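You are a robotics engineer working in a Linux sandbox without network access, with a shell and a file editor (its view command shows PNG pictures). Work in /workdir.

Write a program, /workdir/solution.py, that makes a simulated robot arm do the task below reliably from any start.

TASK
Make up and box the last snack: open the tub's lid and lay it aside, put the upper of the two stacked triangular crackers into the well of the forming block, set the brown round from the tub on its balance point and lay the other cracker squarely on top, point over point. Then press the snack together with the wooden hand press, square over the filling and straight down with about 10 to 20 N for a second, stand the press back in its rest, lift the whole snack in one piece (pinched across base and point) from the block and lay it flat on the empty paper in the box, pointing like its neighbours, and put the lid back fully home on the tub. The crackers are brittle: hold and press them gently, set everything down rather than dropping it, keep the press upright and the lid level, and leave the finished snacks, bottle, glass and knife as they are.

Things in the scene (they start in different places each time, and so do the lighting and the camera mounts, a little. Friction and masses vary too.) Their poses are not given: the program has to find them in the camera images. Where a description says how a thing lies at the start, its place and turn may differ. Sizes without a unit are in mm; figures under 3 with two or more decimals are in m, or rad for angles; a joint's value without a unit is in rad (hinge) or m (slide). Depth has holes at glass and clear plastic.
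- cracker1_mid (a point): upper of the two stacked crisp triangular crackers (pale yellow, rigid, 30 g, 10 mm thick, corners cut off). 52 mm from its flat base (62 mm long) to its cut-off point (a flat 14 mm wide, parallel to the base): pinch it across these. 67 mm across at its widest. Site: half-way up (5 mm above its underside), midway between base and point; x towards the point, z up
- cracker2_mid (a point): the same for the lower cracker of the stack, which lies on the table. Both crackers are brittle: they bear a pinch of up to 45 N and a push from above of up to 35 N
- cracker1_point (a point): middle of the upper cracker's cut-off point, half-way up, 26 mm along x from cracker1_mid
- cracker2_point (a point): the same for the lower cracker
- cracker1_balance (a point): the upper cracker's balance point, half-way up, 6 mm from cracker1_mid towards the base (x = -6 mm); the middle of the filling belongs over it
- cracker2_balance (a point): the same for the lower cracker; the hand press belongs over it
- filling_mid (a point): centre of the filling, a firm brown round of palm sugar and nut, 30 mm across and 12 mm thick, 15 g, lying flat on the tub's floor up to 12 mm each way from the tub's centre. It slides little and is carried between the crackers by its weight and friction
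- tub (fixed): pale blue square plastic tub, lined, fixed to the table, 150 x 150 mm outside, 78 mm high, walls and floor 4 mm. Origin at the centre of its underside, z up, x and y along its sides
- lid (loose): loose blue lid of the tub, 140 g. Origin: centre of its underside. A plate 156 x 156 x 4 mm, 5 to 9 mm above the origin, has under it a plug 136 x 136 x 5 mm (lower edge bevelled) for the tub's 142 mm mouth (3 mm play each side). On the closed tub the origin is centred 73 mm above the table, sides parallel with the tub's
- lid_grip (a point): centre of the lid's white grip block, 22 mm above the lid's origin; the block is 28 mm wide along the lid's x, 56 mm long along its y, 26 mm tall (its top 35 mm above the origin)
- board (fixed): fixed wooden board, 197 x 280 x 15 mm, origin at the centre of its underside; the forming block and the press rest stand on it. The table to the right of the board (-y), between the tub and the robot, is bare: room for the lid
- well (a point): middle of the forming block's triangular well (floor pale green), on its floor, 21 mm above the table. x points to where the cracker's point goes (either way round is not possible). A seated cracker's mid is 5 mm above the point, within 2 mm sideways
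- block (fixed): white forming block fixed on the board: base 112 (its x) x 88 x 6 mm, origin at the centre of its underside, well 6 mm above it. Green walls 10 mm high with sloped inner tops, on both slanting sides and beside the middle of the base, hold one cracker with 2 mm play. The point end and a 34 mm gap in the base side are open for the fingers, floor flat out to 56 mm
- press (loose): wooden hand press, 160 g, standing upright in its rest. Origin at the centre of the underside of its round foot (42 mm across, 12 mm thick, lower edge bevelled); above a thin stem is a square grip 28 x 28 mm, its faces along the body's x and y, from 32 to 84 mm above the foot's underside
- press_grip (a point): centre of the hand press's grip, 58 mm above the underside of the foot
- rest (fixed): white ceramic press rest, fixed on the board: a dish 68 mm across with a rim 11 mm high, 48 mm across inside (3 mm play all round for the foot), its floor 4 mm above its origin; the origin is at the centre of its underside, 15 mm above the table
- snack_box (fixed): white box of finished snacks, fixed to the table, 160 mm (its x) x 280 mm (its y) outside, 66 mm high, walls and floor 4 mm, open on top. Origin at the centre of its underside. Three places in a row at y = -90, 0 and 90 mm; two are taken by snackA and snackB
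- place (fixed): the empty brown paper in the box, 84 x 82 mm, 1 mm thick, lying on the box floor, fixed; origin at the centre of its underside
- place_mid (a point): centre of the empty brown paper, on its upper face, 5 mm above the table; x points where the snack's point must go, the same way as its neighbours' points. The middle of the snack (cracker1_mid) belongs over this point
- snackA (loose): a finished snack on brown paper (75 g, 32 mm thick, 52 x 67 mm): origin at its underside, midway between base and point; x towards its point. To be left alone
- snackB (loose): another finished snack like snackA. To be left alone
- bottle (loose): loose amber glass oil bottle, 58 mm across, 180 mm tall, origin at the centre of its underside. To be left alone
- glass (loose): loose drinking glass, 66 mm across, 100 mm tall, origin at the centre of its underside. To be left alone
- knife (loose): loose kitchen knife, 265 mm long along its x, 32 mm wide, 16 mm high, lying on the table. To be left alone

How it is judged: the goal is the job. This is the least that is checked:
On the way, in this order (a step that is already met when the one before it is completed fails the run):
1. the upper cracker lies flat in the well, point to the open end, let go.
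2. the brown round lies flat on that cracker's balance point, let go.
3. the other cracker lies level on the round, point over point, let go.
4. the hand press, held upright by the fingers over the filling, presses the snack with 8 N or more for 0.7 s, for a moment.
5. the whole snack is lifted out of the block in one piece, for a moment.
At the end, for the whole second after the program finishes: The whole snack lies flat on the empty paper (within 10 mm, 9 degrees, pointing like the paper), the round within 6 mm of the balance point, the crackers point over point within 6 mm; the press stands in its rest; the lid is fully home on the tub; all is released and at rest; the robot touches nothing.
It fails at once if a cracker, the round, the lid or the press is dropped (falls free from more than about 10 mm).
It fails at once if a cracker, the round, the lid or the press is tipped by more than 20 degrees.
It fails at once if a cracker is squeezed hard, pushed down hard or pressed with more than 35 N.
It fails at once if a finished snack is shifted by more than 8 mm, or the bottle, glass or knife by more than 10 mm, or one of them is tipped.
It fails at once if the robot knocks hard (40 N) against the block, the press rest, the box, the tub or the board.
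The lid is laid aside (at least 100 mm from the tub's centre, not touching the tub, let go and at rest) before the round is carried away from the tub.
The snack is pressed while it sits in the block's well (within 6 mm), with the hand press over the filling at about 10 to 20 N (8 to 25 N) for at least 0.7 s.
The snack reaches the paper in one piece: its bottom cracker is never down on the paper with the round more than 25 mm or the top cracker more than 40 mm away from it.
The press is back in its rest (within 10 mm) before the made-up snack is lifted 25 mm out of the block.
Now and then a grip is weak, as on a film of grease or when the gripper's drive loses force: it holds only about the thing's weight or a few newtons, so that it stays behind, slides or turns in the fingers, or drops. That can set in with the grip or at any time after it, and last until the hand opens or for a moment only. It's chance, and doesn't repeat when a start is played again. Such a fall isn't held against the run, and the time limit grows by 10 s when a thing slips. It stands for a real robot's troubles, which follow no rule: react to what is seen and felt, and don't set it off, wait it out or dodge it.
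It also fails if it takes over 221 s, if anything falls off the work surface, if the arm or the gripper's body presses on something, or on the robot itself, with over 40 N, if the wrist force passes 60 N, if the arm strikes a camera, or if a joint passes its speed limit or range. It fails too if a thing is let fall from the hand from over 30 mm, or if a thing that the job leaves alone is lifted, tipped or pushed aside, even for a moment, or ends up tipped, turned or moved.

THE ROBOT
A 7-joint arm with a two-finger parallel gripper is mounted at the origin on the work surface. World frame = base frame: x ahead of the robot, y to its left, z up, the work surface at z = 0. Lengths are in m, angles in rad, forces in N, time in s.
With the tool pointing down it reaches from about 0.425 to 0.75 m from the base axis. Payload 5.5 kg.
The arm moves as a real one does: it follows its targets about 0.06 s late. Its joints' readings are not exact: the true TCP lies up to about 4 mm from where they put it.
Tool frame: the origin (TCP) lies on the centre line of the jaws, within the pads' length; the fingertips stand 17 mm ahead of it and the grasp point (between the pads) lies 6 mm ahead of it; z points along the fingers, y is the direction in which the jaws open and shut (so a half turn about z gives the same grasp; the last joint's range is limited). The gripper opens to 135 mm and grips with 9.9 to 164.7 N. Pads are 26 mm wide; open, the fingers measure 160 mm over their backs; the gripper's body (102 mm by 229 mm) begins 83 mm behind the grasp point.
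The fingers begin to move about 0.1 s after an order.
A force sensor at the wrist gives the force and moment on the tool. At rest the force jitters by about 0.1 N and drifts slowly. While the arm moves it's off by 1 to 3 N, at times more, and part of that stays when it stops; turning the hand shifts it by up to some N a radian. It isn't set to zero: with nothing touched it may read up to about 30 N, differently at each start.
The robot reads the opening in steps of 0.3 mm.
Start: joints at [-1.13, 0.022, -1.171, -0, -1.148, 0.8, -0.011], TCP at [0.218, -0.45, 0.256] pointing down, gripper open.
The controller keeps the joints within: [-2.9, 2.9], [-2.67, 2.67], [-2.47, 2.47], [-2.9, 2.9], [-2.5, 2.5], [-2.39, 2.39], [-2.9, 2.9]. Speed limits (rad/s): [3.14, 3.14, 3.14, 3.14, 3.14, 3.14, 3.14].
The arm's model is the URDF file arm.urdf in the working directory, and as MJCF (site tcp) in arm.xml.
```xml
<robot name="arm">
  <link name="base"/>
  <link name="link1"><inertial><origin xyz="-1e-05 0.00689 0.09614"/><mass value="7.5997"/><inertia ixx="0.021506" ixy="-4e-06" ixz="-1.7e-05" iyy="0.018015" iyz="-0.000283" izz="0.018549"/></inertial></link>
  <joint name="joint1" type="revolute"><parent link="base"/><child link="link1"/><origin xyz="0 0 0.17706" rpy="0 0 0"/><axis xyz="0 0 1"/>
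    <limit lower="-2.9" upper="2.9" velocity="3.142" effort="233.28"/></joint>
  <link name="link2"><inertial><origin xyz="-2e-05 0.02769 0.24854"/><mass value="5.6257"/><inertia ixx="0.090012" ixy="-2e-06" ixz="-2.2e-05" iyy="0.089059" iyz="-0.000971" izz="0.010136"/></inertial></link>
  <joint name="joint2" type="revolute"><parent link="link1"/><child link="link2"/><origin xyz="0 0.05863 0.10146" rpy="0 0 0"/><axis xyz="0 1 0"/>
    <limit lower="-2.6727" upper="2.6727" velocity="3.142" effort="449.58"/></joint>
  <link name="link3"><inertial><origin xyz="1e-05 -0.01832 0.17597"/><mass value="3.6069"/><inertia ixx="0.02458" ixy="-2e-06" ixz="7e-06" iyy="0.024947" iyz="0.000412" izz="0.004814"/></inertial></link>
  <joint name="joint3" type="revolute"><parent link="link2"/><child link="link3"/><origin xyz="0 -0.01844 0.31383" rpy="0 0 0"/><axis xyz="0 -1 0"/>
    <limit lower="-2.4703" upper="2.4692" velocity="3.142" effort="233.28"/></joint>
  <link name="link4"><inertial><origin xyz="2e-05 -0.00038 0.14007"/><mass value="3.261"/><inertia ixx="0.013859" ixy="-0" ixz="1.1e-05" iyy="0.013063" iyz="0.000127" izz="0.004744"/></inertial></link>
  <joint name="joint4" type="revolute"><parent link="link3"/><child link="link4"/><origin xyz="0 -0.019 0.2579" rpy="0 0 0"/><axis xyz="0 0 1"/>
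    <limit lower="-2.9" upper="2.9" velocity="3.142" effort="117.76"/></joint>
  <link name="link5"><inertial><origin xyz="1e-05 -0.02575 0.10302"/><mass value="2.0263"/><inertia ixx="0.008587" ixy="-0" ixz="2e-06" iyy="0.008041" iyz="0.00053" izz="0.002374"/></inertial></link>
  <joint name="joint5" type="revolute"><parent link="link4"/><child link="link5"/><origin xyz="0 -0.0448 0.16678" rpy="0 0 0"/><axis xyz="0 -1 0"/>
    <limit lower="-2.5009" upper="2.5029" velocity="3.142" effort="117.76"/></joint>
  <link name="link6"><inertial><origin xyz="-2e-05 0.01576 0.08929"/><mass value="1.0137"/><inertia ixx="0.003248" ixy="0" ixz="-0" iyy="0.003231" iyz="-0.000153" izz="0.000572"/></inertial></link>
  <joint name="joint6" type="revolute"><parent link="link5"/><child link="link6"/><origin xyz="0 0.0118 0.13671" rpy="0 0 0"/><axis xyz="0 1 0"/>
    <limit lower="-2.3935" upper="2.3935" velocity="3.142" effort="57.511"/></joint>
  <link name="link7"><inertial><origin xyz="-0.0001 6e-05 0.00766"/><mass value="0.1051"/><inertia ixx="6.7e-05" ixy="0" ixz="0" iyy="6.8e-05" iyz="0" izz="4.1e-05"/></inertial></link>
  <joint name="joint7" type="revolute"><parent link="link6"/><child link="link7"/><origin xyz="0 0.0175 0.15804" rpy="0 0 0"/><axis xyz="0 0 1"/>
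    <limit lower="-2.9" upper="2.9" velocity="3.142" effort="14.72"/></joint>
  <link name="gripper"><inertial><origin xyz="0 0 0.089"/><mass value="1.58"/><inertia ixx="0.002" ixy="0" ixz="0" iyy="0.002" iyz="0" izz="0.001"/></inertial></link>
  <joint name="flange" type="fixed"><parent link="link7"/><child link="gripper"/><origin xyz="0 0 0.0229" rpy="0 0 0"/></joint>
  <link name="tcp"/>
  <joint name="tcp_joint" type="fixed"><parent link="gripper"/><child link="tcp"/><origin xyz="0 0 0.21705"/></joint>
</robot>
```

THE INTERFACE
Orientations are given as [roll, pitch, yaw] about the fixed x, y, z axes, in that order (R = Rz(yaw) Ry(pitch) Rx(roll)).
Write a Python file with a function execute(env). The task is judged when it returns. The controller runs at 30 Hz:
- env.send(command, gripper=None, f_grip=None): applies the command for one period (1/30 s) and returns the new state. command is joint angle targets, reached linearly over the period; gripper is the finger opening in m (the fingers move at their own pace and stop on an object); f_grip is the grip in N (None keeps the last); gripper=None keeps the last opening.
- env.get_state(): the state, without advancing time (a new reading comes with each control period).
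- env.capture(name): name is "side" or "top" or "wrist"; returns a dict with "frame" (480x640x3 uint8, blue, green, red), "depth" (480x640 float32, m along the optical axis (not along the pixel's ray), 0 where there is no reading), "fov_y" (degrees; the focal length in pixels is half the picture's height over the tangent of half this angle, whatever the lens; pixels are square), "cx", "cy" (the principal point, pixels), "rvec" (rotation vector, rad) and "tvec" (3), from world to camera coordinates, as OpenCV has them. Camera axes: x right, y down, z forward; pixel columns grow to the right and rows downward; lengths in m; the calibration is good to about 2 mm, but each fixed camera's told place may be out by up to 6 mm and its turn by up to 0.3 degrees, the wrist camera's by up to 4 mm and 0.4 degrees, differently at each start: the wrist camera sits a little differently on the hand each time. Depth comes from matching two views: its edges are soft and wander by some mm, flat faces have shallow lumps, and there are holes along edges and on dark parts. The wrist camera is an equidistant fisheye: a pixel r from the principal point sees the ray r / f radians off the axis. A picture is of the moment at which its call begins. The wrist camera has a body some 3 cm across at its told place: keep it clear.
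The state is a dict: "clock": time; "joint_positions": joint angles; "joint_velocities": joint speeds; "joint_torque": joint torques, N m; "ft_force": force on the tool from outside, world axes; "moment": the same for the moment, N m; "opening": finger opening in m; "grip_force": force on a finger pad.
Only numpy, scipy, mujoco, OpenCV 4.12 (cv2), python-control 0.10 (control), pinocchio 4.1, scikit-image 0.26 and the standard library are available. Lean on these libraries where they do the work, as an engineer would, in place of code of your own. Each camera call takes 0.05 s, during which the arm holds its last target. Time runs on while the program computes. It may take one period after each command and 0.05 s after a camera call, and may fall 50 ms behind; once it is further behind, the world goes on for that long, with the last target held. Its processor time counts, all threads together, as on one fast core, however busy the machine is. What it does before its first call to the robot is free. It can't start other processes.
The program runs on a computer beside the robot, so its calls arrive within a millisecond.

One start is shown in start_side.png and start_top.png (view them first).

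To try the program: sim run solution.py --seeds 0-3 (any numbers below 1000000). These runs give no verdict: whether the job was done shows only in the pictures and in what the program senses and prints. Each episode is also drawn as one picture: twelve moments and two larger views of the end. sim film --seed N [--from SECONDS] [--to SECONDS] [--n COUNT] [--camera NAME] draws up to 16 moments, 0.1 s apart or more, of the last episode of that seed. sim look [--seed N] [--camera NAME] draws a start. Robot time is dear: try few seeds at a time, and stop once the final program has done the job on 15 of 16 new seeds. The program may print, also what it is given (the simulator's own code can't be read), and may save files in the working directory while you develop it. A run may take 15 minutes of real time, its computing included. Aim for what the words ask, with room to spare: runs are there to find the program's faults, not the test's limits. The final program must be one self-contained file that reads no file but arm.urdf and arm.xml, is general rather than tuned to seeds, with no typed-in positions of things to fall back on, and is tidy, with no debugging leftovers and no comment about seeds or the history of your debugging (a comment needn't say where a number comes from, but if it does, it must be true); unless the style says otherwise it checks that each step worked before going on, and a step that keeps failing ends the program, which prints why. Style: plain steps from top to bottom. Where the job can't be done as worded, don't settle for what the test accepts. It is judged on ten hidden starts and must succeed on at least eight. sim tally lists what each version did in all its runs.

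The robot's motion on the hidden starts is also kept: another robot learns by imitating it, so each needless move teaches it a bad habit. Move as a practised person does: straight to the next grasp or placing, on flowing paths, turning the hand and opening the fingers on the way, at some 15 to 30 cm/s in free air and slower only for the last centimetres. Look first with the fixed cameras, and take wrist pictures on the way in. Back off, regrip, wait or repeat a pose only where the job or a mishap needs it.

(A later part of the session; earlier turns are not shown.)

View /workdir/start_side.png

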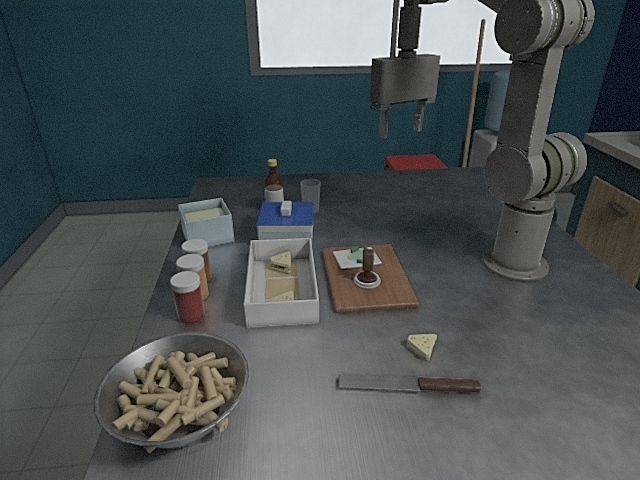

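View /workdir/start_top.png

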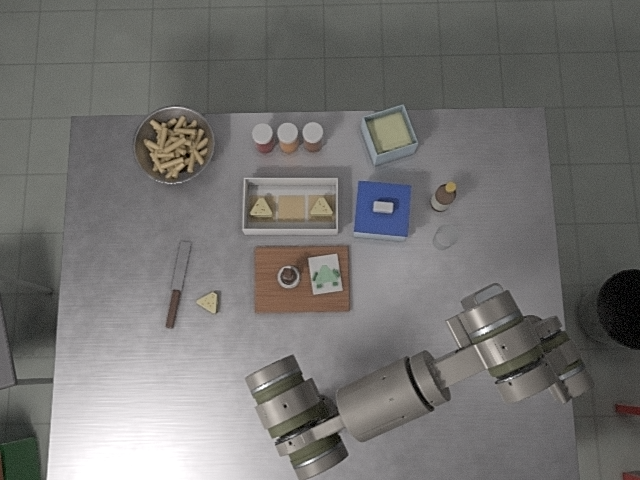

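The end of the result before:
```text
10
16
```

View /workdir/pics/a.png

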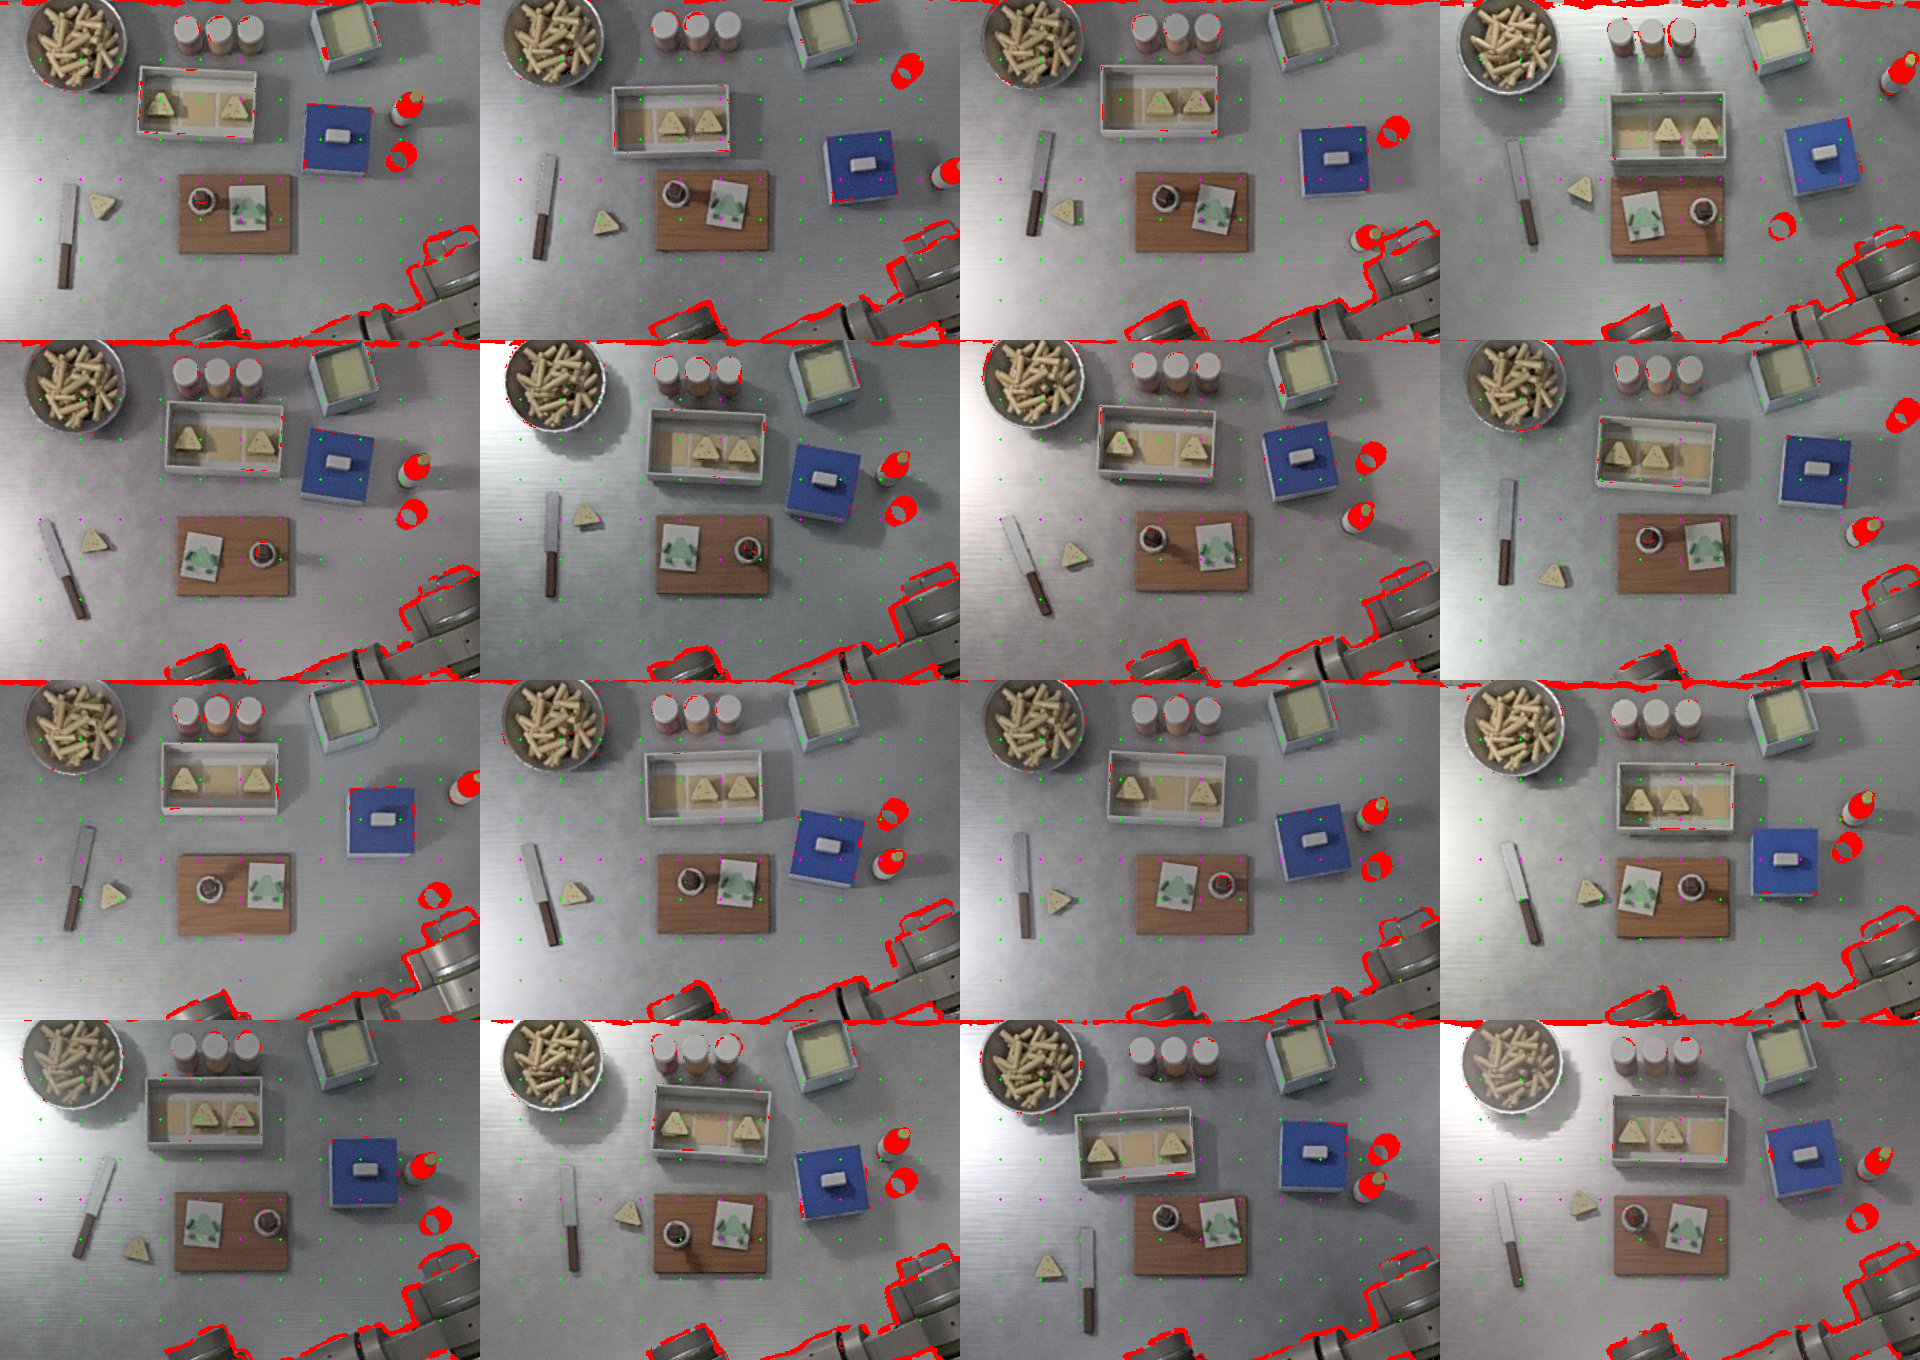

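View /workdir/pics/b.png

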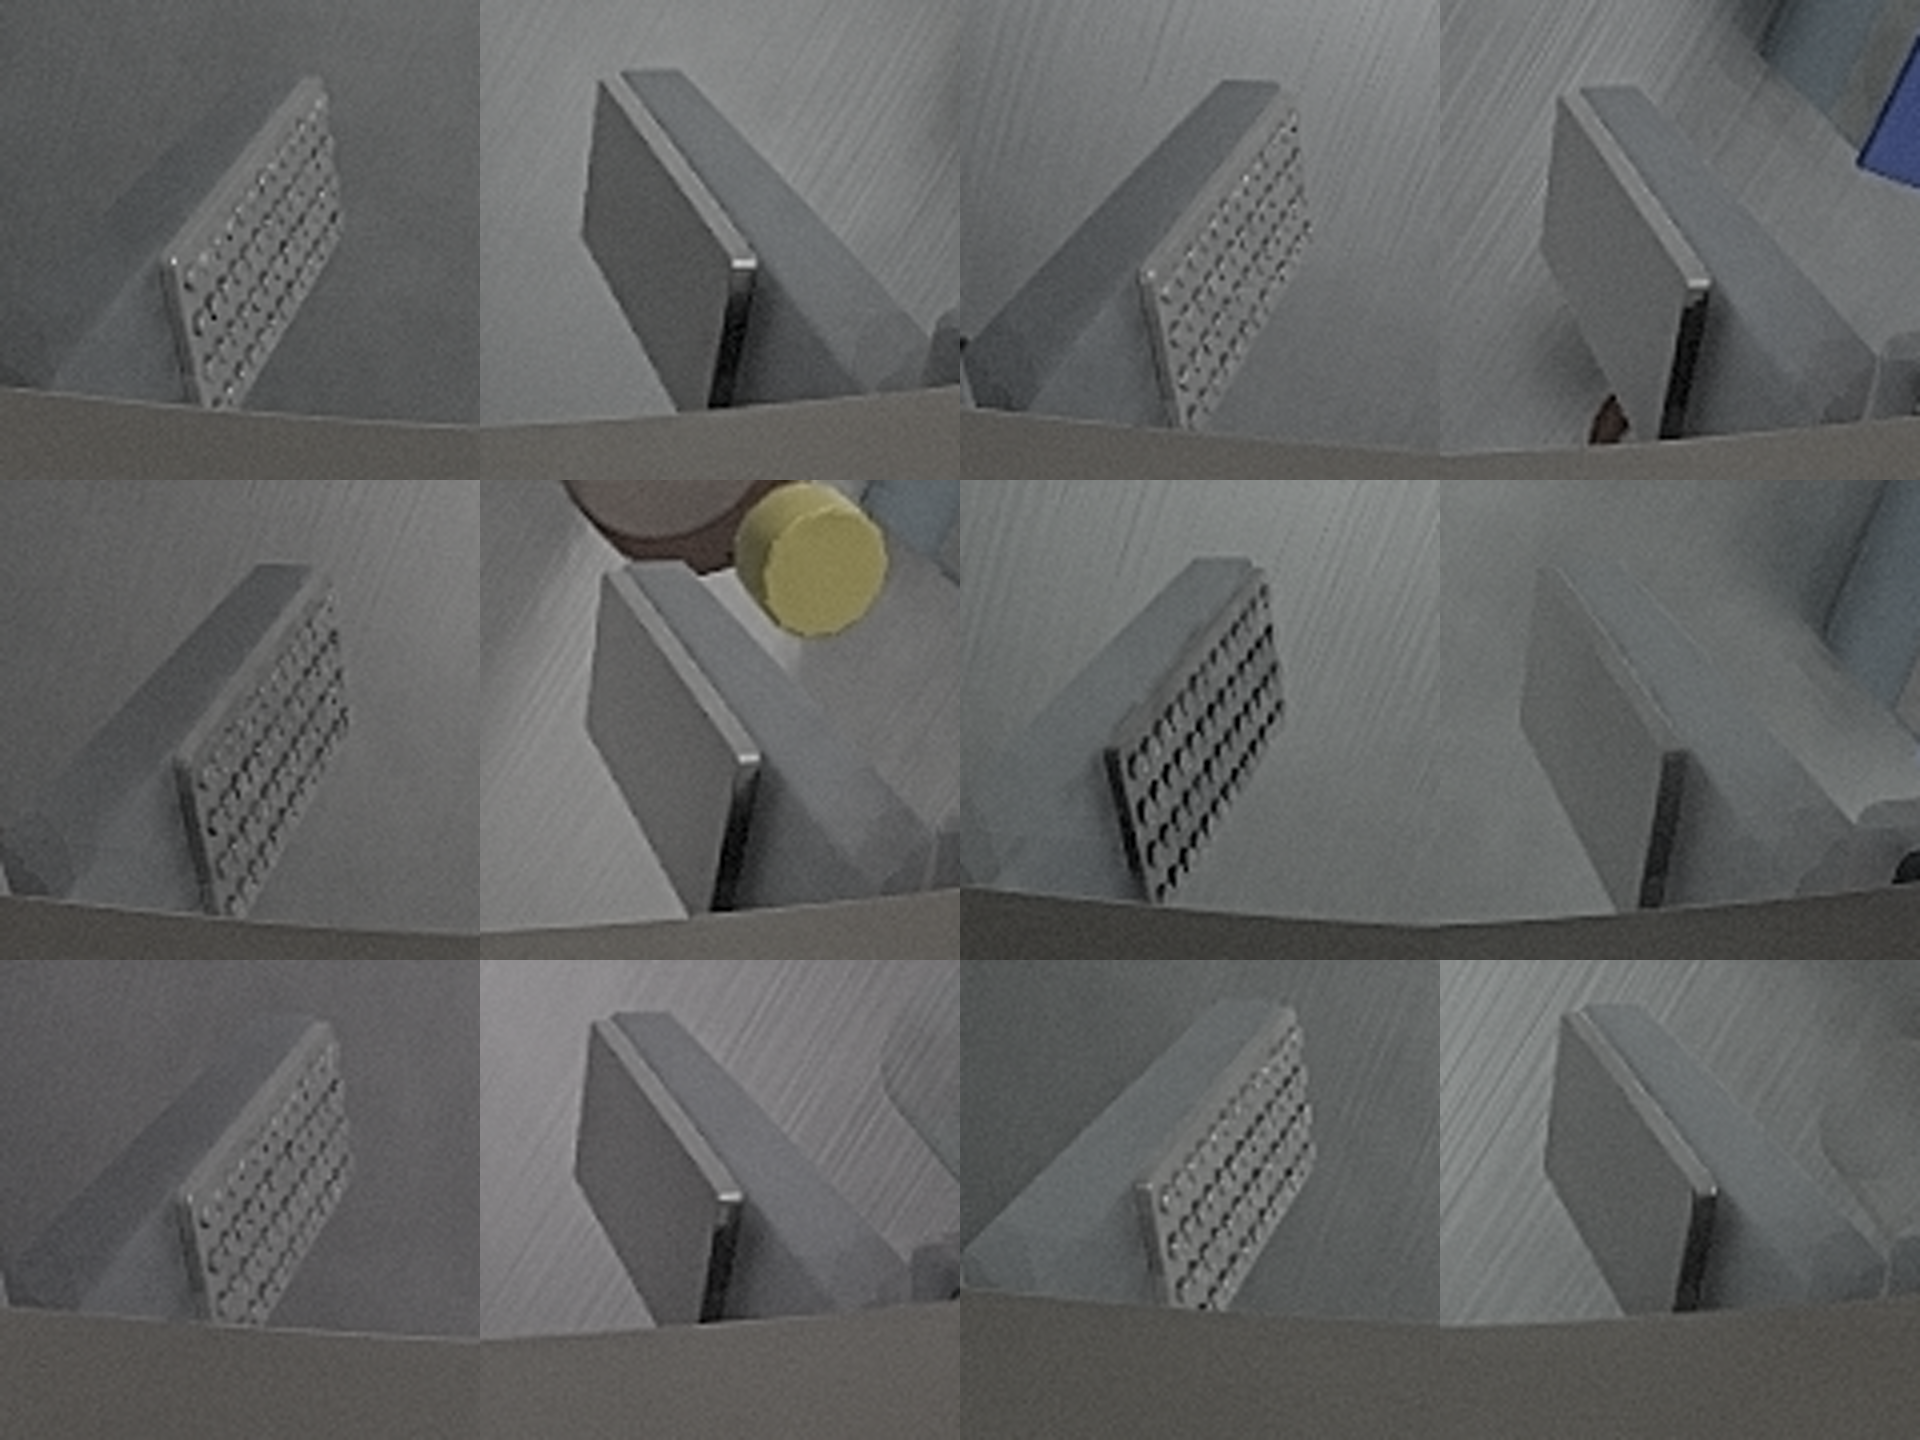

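```bash
cd /workdir; python -c "import matplotlib" ; cat > dev/common.py <<'E'
import pickle,glob,cv2,numpy as np,mujoco
np.set_printoptions(precision=4,suppress=True,linewidth=170)
def starts():
    fs=sorted(glob.glob('/workdir/data/start_*.pkl'),key=lambda f:int(f.split('_')[1]))
    return [pickle.load(open(f,'rb')) for f in fs]
m=mujoco.MjModel.from_xml_path('/workdir/arm.xml');dd=mujoco.MjData(m)
def fk(q):
    dd.qpos[:]=q;mujoco.mj_kinematics(m,dd);return dd.site_xpos[0].copy(),dd.site_xmat[0].reshape(3,3).copy()
def wcloud(c):
    f=240/np.tan(np.radians(c['fov_y'])/2)
    u,v=np.meshgrid(np.arange(640)-c['cx'],np.arange(480)-c['cy']);r=np.hypot(u,v)+1e-9;k=np.tan(r/f)/r
    P=np.dstack([u*k,v*k,np.ones((480,640))])*c['depth'][...,None]
    return (P-c['tvec'])@cv2.Rodrigues(c['rvec'])[0]
def col(a,lo,hi,bad=None):
    im=cv2.applyColorMap(np.clip((a-lo)/(hi-lo)*255,0,255).astype('u1'),cv2.COLORMAP_TURBO)
    if bad is not None: im[bad]=0
    return im
E
cat > dev/v3.py <<'E'
from common import *
D=starts();rows=[]
for d in D[:3]:
    w=d['wrist'];W=wcloud(w);p,R=fk(d['state']['joint_positions']);T=(W-p)@R;bad=w['depth']==0
    rows.append(np.hstack([col(W[...,2],-.01,.01,bad),col(T[...,0],.04,.06,bad)]))
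    if d is D[0]:
        o=[]
        for s in(np.s_[110:230],np.s_[410:530]):
            o.append(np.hstack([cv2.resize(x[260:380,s],None,fx=4,fy=4,interpolation=0) for x in(w['frame'],col(T[...,0],-.02,.02,bad),col(abs(T[...,1]),.06,.09,bad),col(T[...,2],-.06,.03,bad))]))
        cv2.imwrite('pics/b.png',np.vstack(o))
        print(T[360:480:8,320]);print(T[400,::40])
cv2.imwrite('pics/a.png',np.vstack(rows))
E
python dev/v3.py
```

View /workdir/pics/a.png

View /workdir/pics/b.png

```text
[[-0.1964  0.0016  0.2488]
 [ 0.0925  0.0046 -0.1778]
 [ 0.0364  0.004  -0.1018]
 [ 0.0361  0.004  -0.1045]
 [ 0.0362  0.0041 -0.1077]
 [ 0.0364  0.0041 -0.1108]
 [ 0.0364  0.0041 -0.1135]
 [ 0.0356  0.0041 -0.1153]
 [ 0.0355  0.0041 -0.1176]
 [ 0.0365  0.0041 -0.1211]
 [ 0.0371  0.0041 -0.1238]
 [ 0.0361  0.0041 -0.1251]
 [ 0.036   0.0042 -0.1271]
 [ 0.0355  0.0042 -0.1287]
 [ 0.0357  0.0042 -0.1309]]
[[ 0.0354 -0.0746 -0.124 ]
 [ 0.0353 -0.0631 -0.1201]
 [ 0.036  -0.0514 -0.1178]
 [ 0.0363 -0.0411 -0.1158]
 [ 0.0357 -0.0319 -0.1132]
 [ 0.0362 -0.0224 -0.1124]
 [ 0.0361 -0.0134 -0.1113]
 [ 0.0366 -0.0046 -0.1113]
 [ 0.0364  0.0041 -0.1108]
 [ 0.0367  0.0127 -0.1113]
 [ 0.0355  0.0217 -0.1105]
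 [ 0.0365  0.0303 -0.1126]
 [ 0.0368  0.0393 -0.1142]
 [ 0.0354  0.0499 -0.1144]
 [ 0.0362  0.0593 -0.1176]
 [ 0.0361  0.0701 -0.1203]]
```

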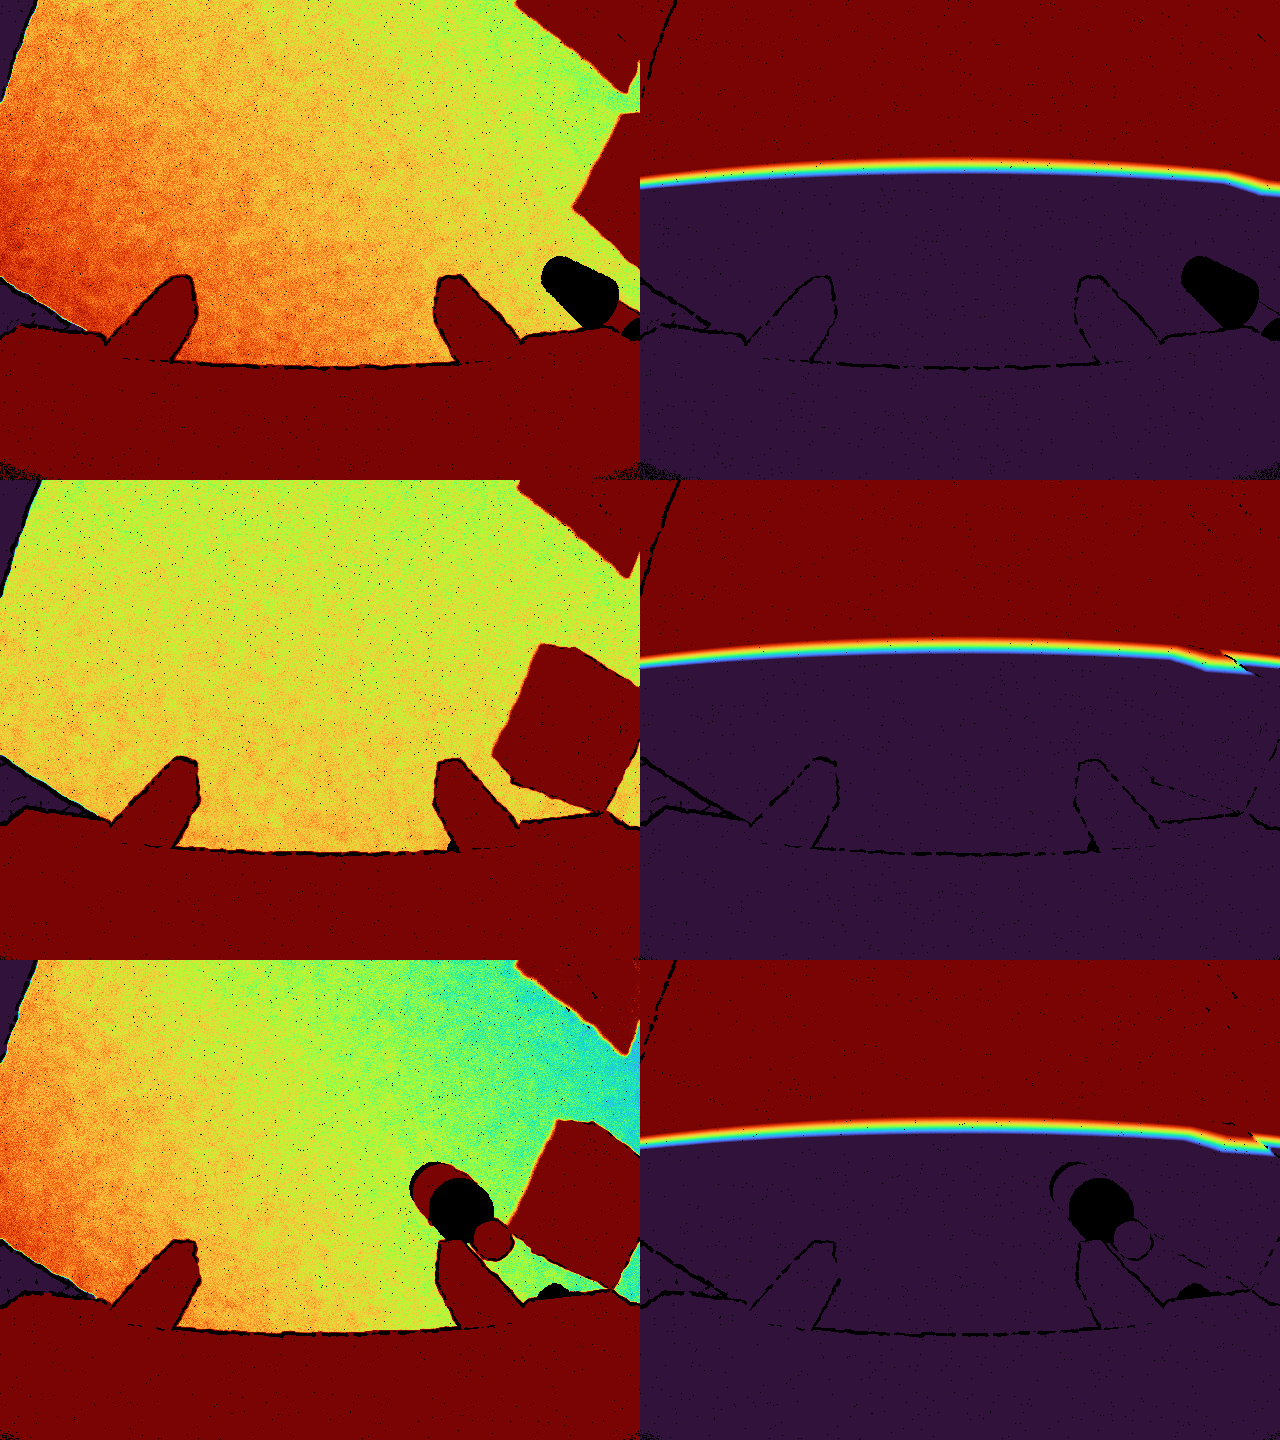

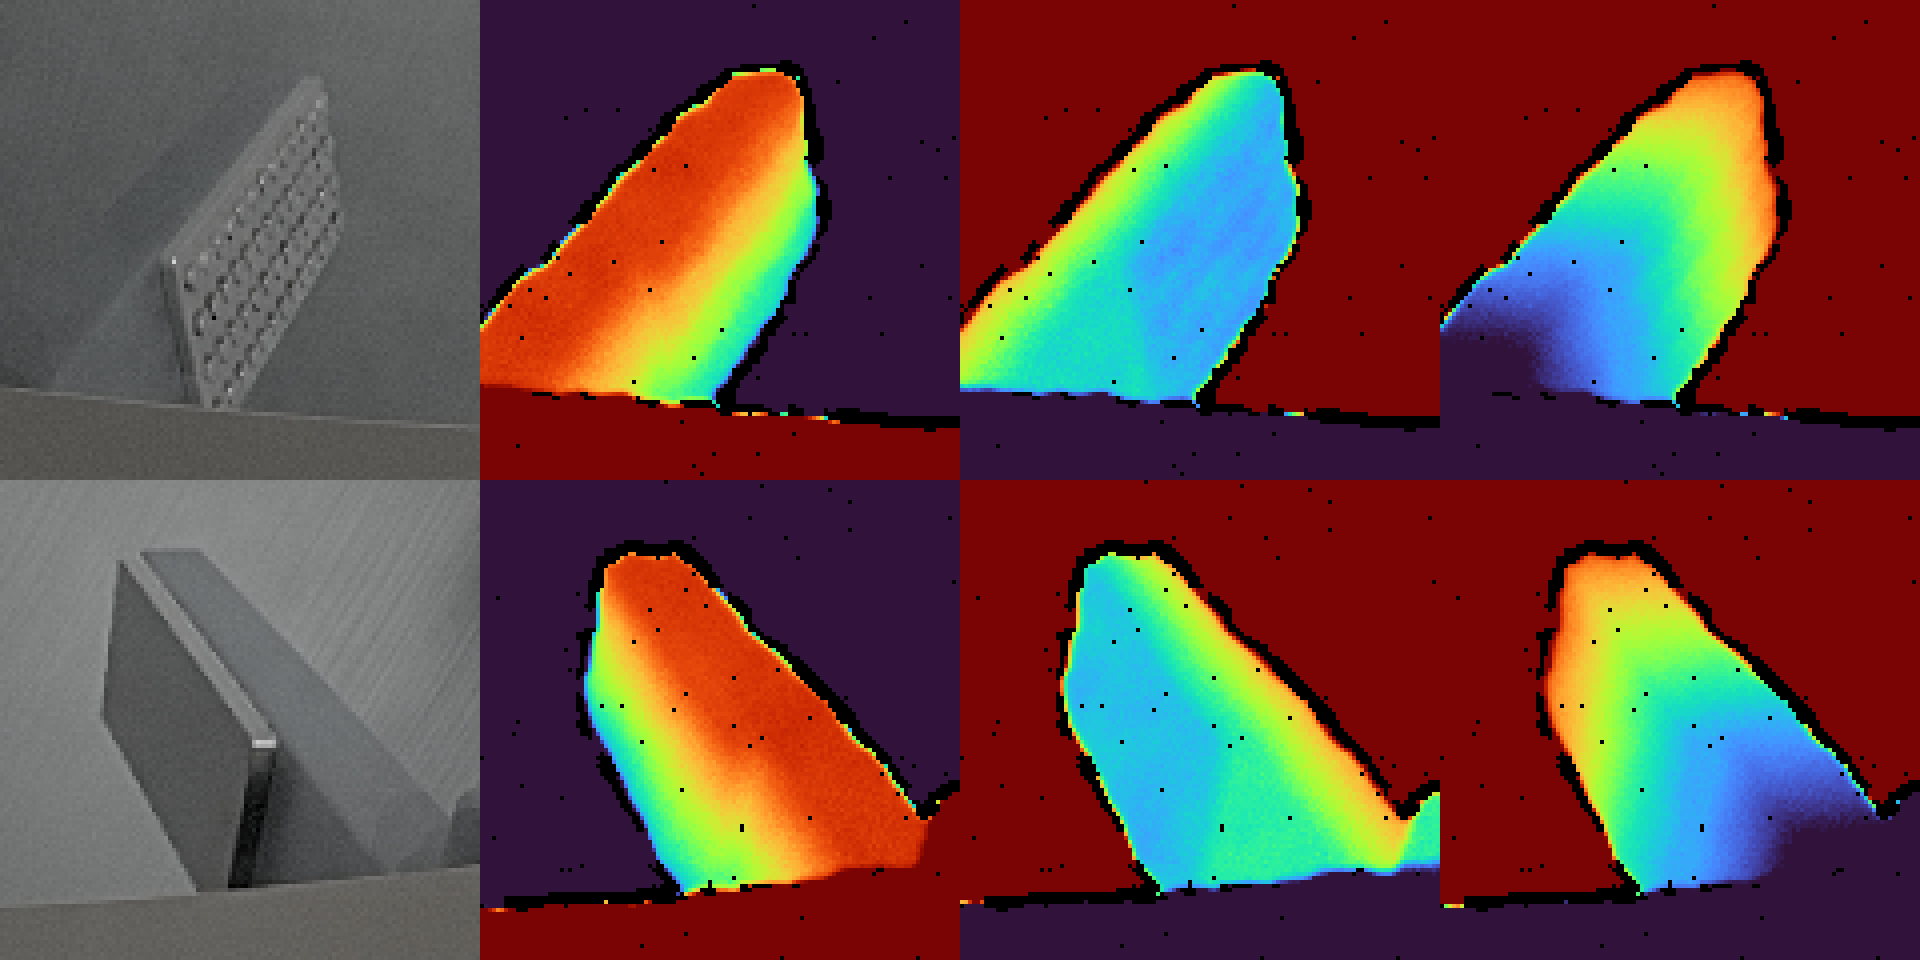

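```bash
cd /workdir; cat > dev/v4.py <<'E'
from common import *
D=starts();out=[]
for d in D:
    w=d['wrist'];W=wcloud(w);p,R=fk(d['state']['joint_positions']);T=(W-p)@R;ok=w['depth']>0
    x,y,z=T[...,0],T[...,1],T[...,2]
    near=cv2.erode((ok&(z<.03)).astype('u1'),np.ones((3,3)))>0
    r=[]
    body=near&(z<-.105)&(abs(y)<.05);A=np.c_[np.ones(body.sum()),y[body],z[body]+.11];cb=np.linalg.lstsq(A,x[body],rcond=None)[0]
    pads=[];fr=[];tips=[]
    for s in(-1,1):
        f=near&(s*y>.055)&(s*y<.09)&(z>-.04)&(z<.008)
        x0=np.percentile(x[f],80)
        pad=f&(x<x0-.008)&(z>-.02);py=np.median(y[pad]);pads.append(py)
        ff=f&(s*(y-py)>.005)&(s*(y-py)<.010)&(x>x0-.003);fr.append(np.median(x[ff]))
        t=ok&(z<.03)&(s*(y-py)>.002)&(s*(y-py)<.009)&(x>x0-.003)&(z>0);tips.append(np.sort(z[t])[-8:].mean())
    # body edge from colour
    g=cv2.GaussianBlur(w['frame'].astype('f4'),(0,0),1)
    Rc=R.T@cv2.Rodrigues(w['rvec'])[0].T;C=R.T@(-cv2.Rodrigues(w['rvec'])[0].T@w['tvec']-p)
    f_=240/np.tan(np.radians(w['fov_y'])/2)
    ys=np.linspace(-.02,.028,60);zs=np.arange(-.105,-.08,.0001);Y,Z=np.meshgrid(ys,zs)
    P=(np.dstack([Y*0+cb[0]+cb[1]*Y+cb[2]*(Z+.11),Y,Z])-C)@Rc;rr=np.hypot(P[...,0],P[...,1]);k=f_*np.arctan2(rr,P[...,2])/rr
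    im=cv2.remap(g,(P[...,0]*k+w['cx']).astype('f4'),(P[...,1]*k+w['cy']).astype('f4'),1)
    gr=np.linalg.norm(np.gradient(cv2.blur(im,(15,1)),axis=0),axis=2);e=zs[gr.argmax(0)];ce=np.polyfit(ys,e,1)
    tb=ok&(abs(W[...,2])<.012);A=np.c_[np.ones(tb.sum()),x[tb],y[tb]];ct=np.linalg.lstsq(A,W[...,2][tb],rcond=None)[0]
    out.append(np.r_[cb,np.mean(pads),pads[1]-pads[0],fr,tips,ce[::-1],ct]*1000)
out=np.array(out);np.set_printoptions(precision=1)
print('bodyx  dy  dz | ymid gap | fx fx | tip tip | edge slope | table tx ty');print(out);print(out.mean(0));print(out.std(0))
E
python dev/v4.py
```

```text
bodyx  dy  dz | ymid gap | fx fx | tip tip | edge slope | table tx ty
[[ 36.1  -0.1  -5.2   0.6 134.6  14.6  14.8  15.7  13.4 -98.6  16.8   3.8  -7.   -6.7]
 [ 32.7  -2.7  -2.6   0.9 135.1  11.8  11.6  16.4  14.4 -96.7   7.4   2.2  -5.2  -0.6]
 [ 33.5   1.1  -4.    1.3 135.6  11.8  12.3  12.9  15.3 -97.6   8.    1.7  -4.7  -7.6]
 [ 33.9   2.5  -3.8  -2.8 135.5  12.2  12.8  14.8  15.9 -97.2   3.5   1.2  -5.9  -4.4]
 [ 36.2   4.2  -2.6   0.5 136.   14.4  15.   19.1  18.2 -93.3  13.3  -3.8  -3.3  -2.7]
 [ 38.3  -2.8  -2.6   1.3 135.2  17.4  17.   18.4  20.9 -94.5   0.9  -0.9  -2.8  -1.8]
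 [ 35.    0.8   1.7   2.  135.8  14.1  14.2  18.7  15.  -97.5   4.7   0.2  -1.   -2.5]
 [ 34.4  -3.1  -2.5  -1.2 135.6  13.3  13.   15.1  13.3 -97.5   2.9   1.   -6.4  -0.2]
 [ 35.6   1.5  -3.7   1.4 134.9  14.3  14.7  12.2  10.4 -99.9   3.3   5.1  -7.4  -6.1]
 [ 35.6   4.3  -4.9  -0.5 135.2  13.8  14.3  16.7  16.1 -97.6   1.7   1.2  -8.5  -1.8]
 [ 33.1   1.4  -4.4  -2.4 135.2  11.7  12.2  18.1  15.7 -95.1   9.2  -0.2  -2.   -4.6]
 [ 32.6  -0.5  -2.2   1.6 135.3  11.4  11.3  17.3  15.  -95.5   2.7   0.6  -6.1   2. ]
 [ 34.9  -0.8   1.7   2.4 136.1  14.3  14.3  16.5  12.7 -98.1   2.4   1.3  -1.5  -0.5]
 [ 36.9  -1.7  -1.6  -0.4 135.3  16.2  15.6  12.5  12.9 -99.3   4.5   4.2  -5.9  -6.9]
 [ 33.7  -0.6   0.1   1.1 135.1  12.5  12.6  17.1  16.6 -97.6  14.6   2.   -3.7  -6.4]
 [ 36.4  -1.8  -8.2  -3.4 135.4  14.6  14.7  14.6  14.4 -99.    5.4   3.4 -10.9  -6.2]]
[ 34.9   0.1  -2.8   0.2 135.4  13.6  13.8  16.   15.  -97.2   6.3   1.4  -5.2  -3.6]
[1.6 2.2 2.4 1.7 0.4 1.6 1.5 2.1 2.3 1.7 4.7 2.1 2.6 2.8]
```

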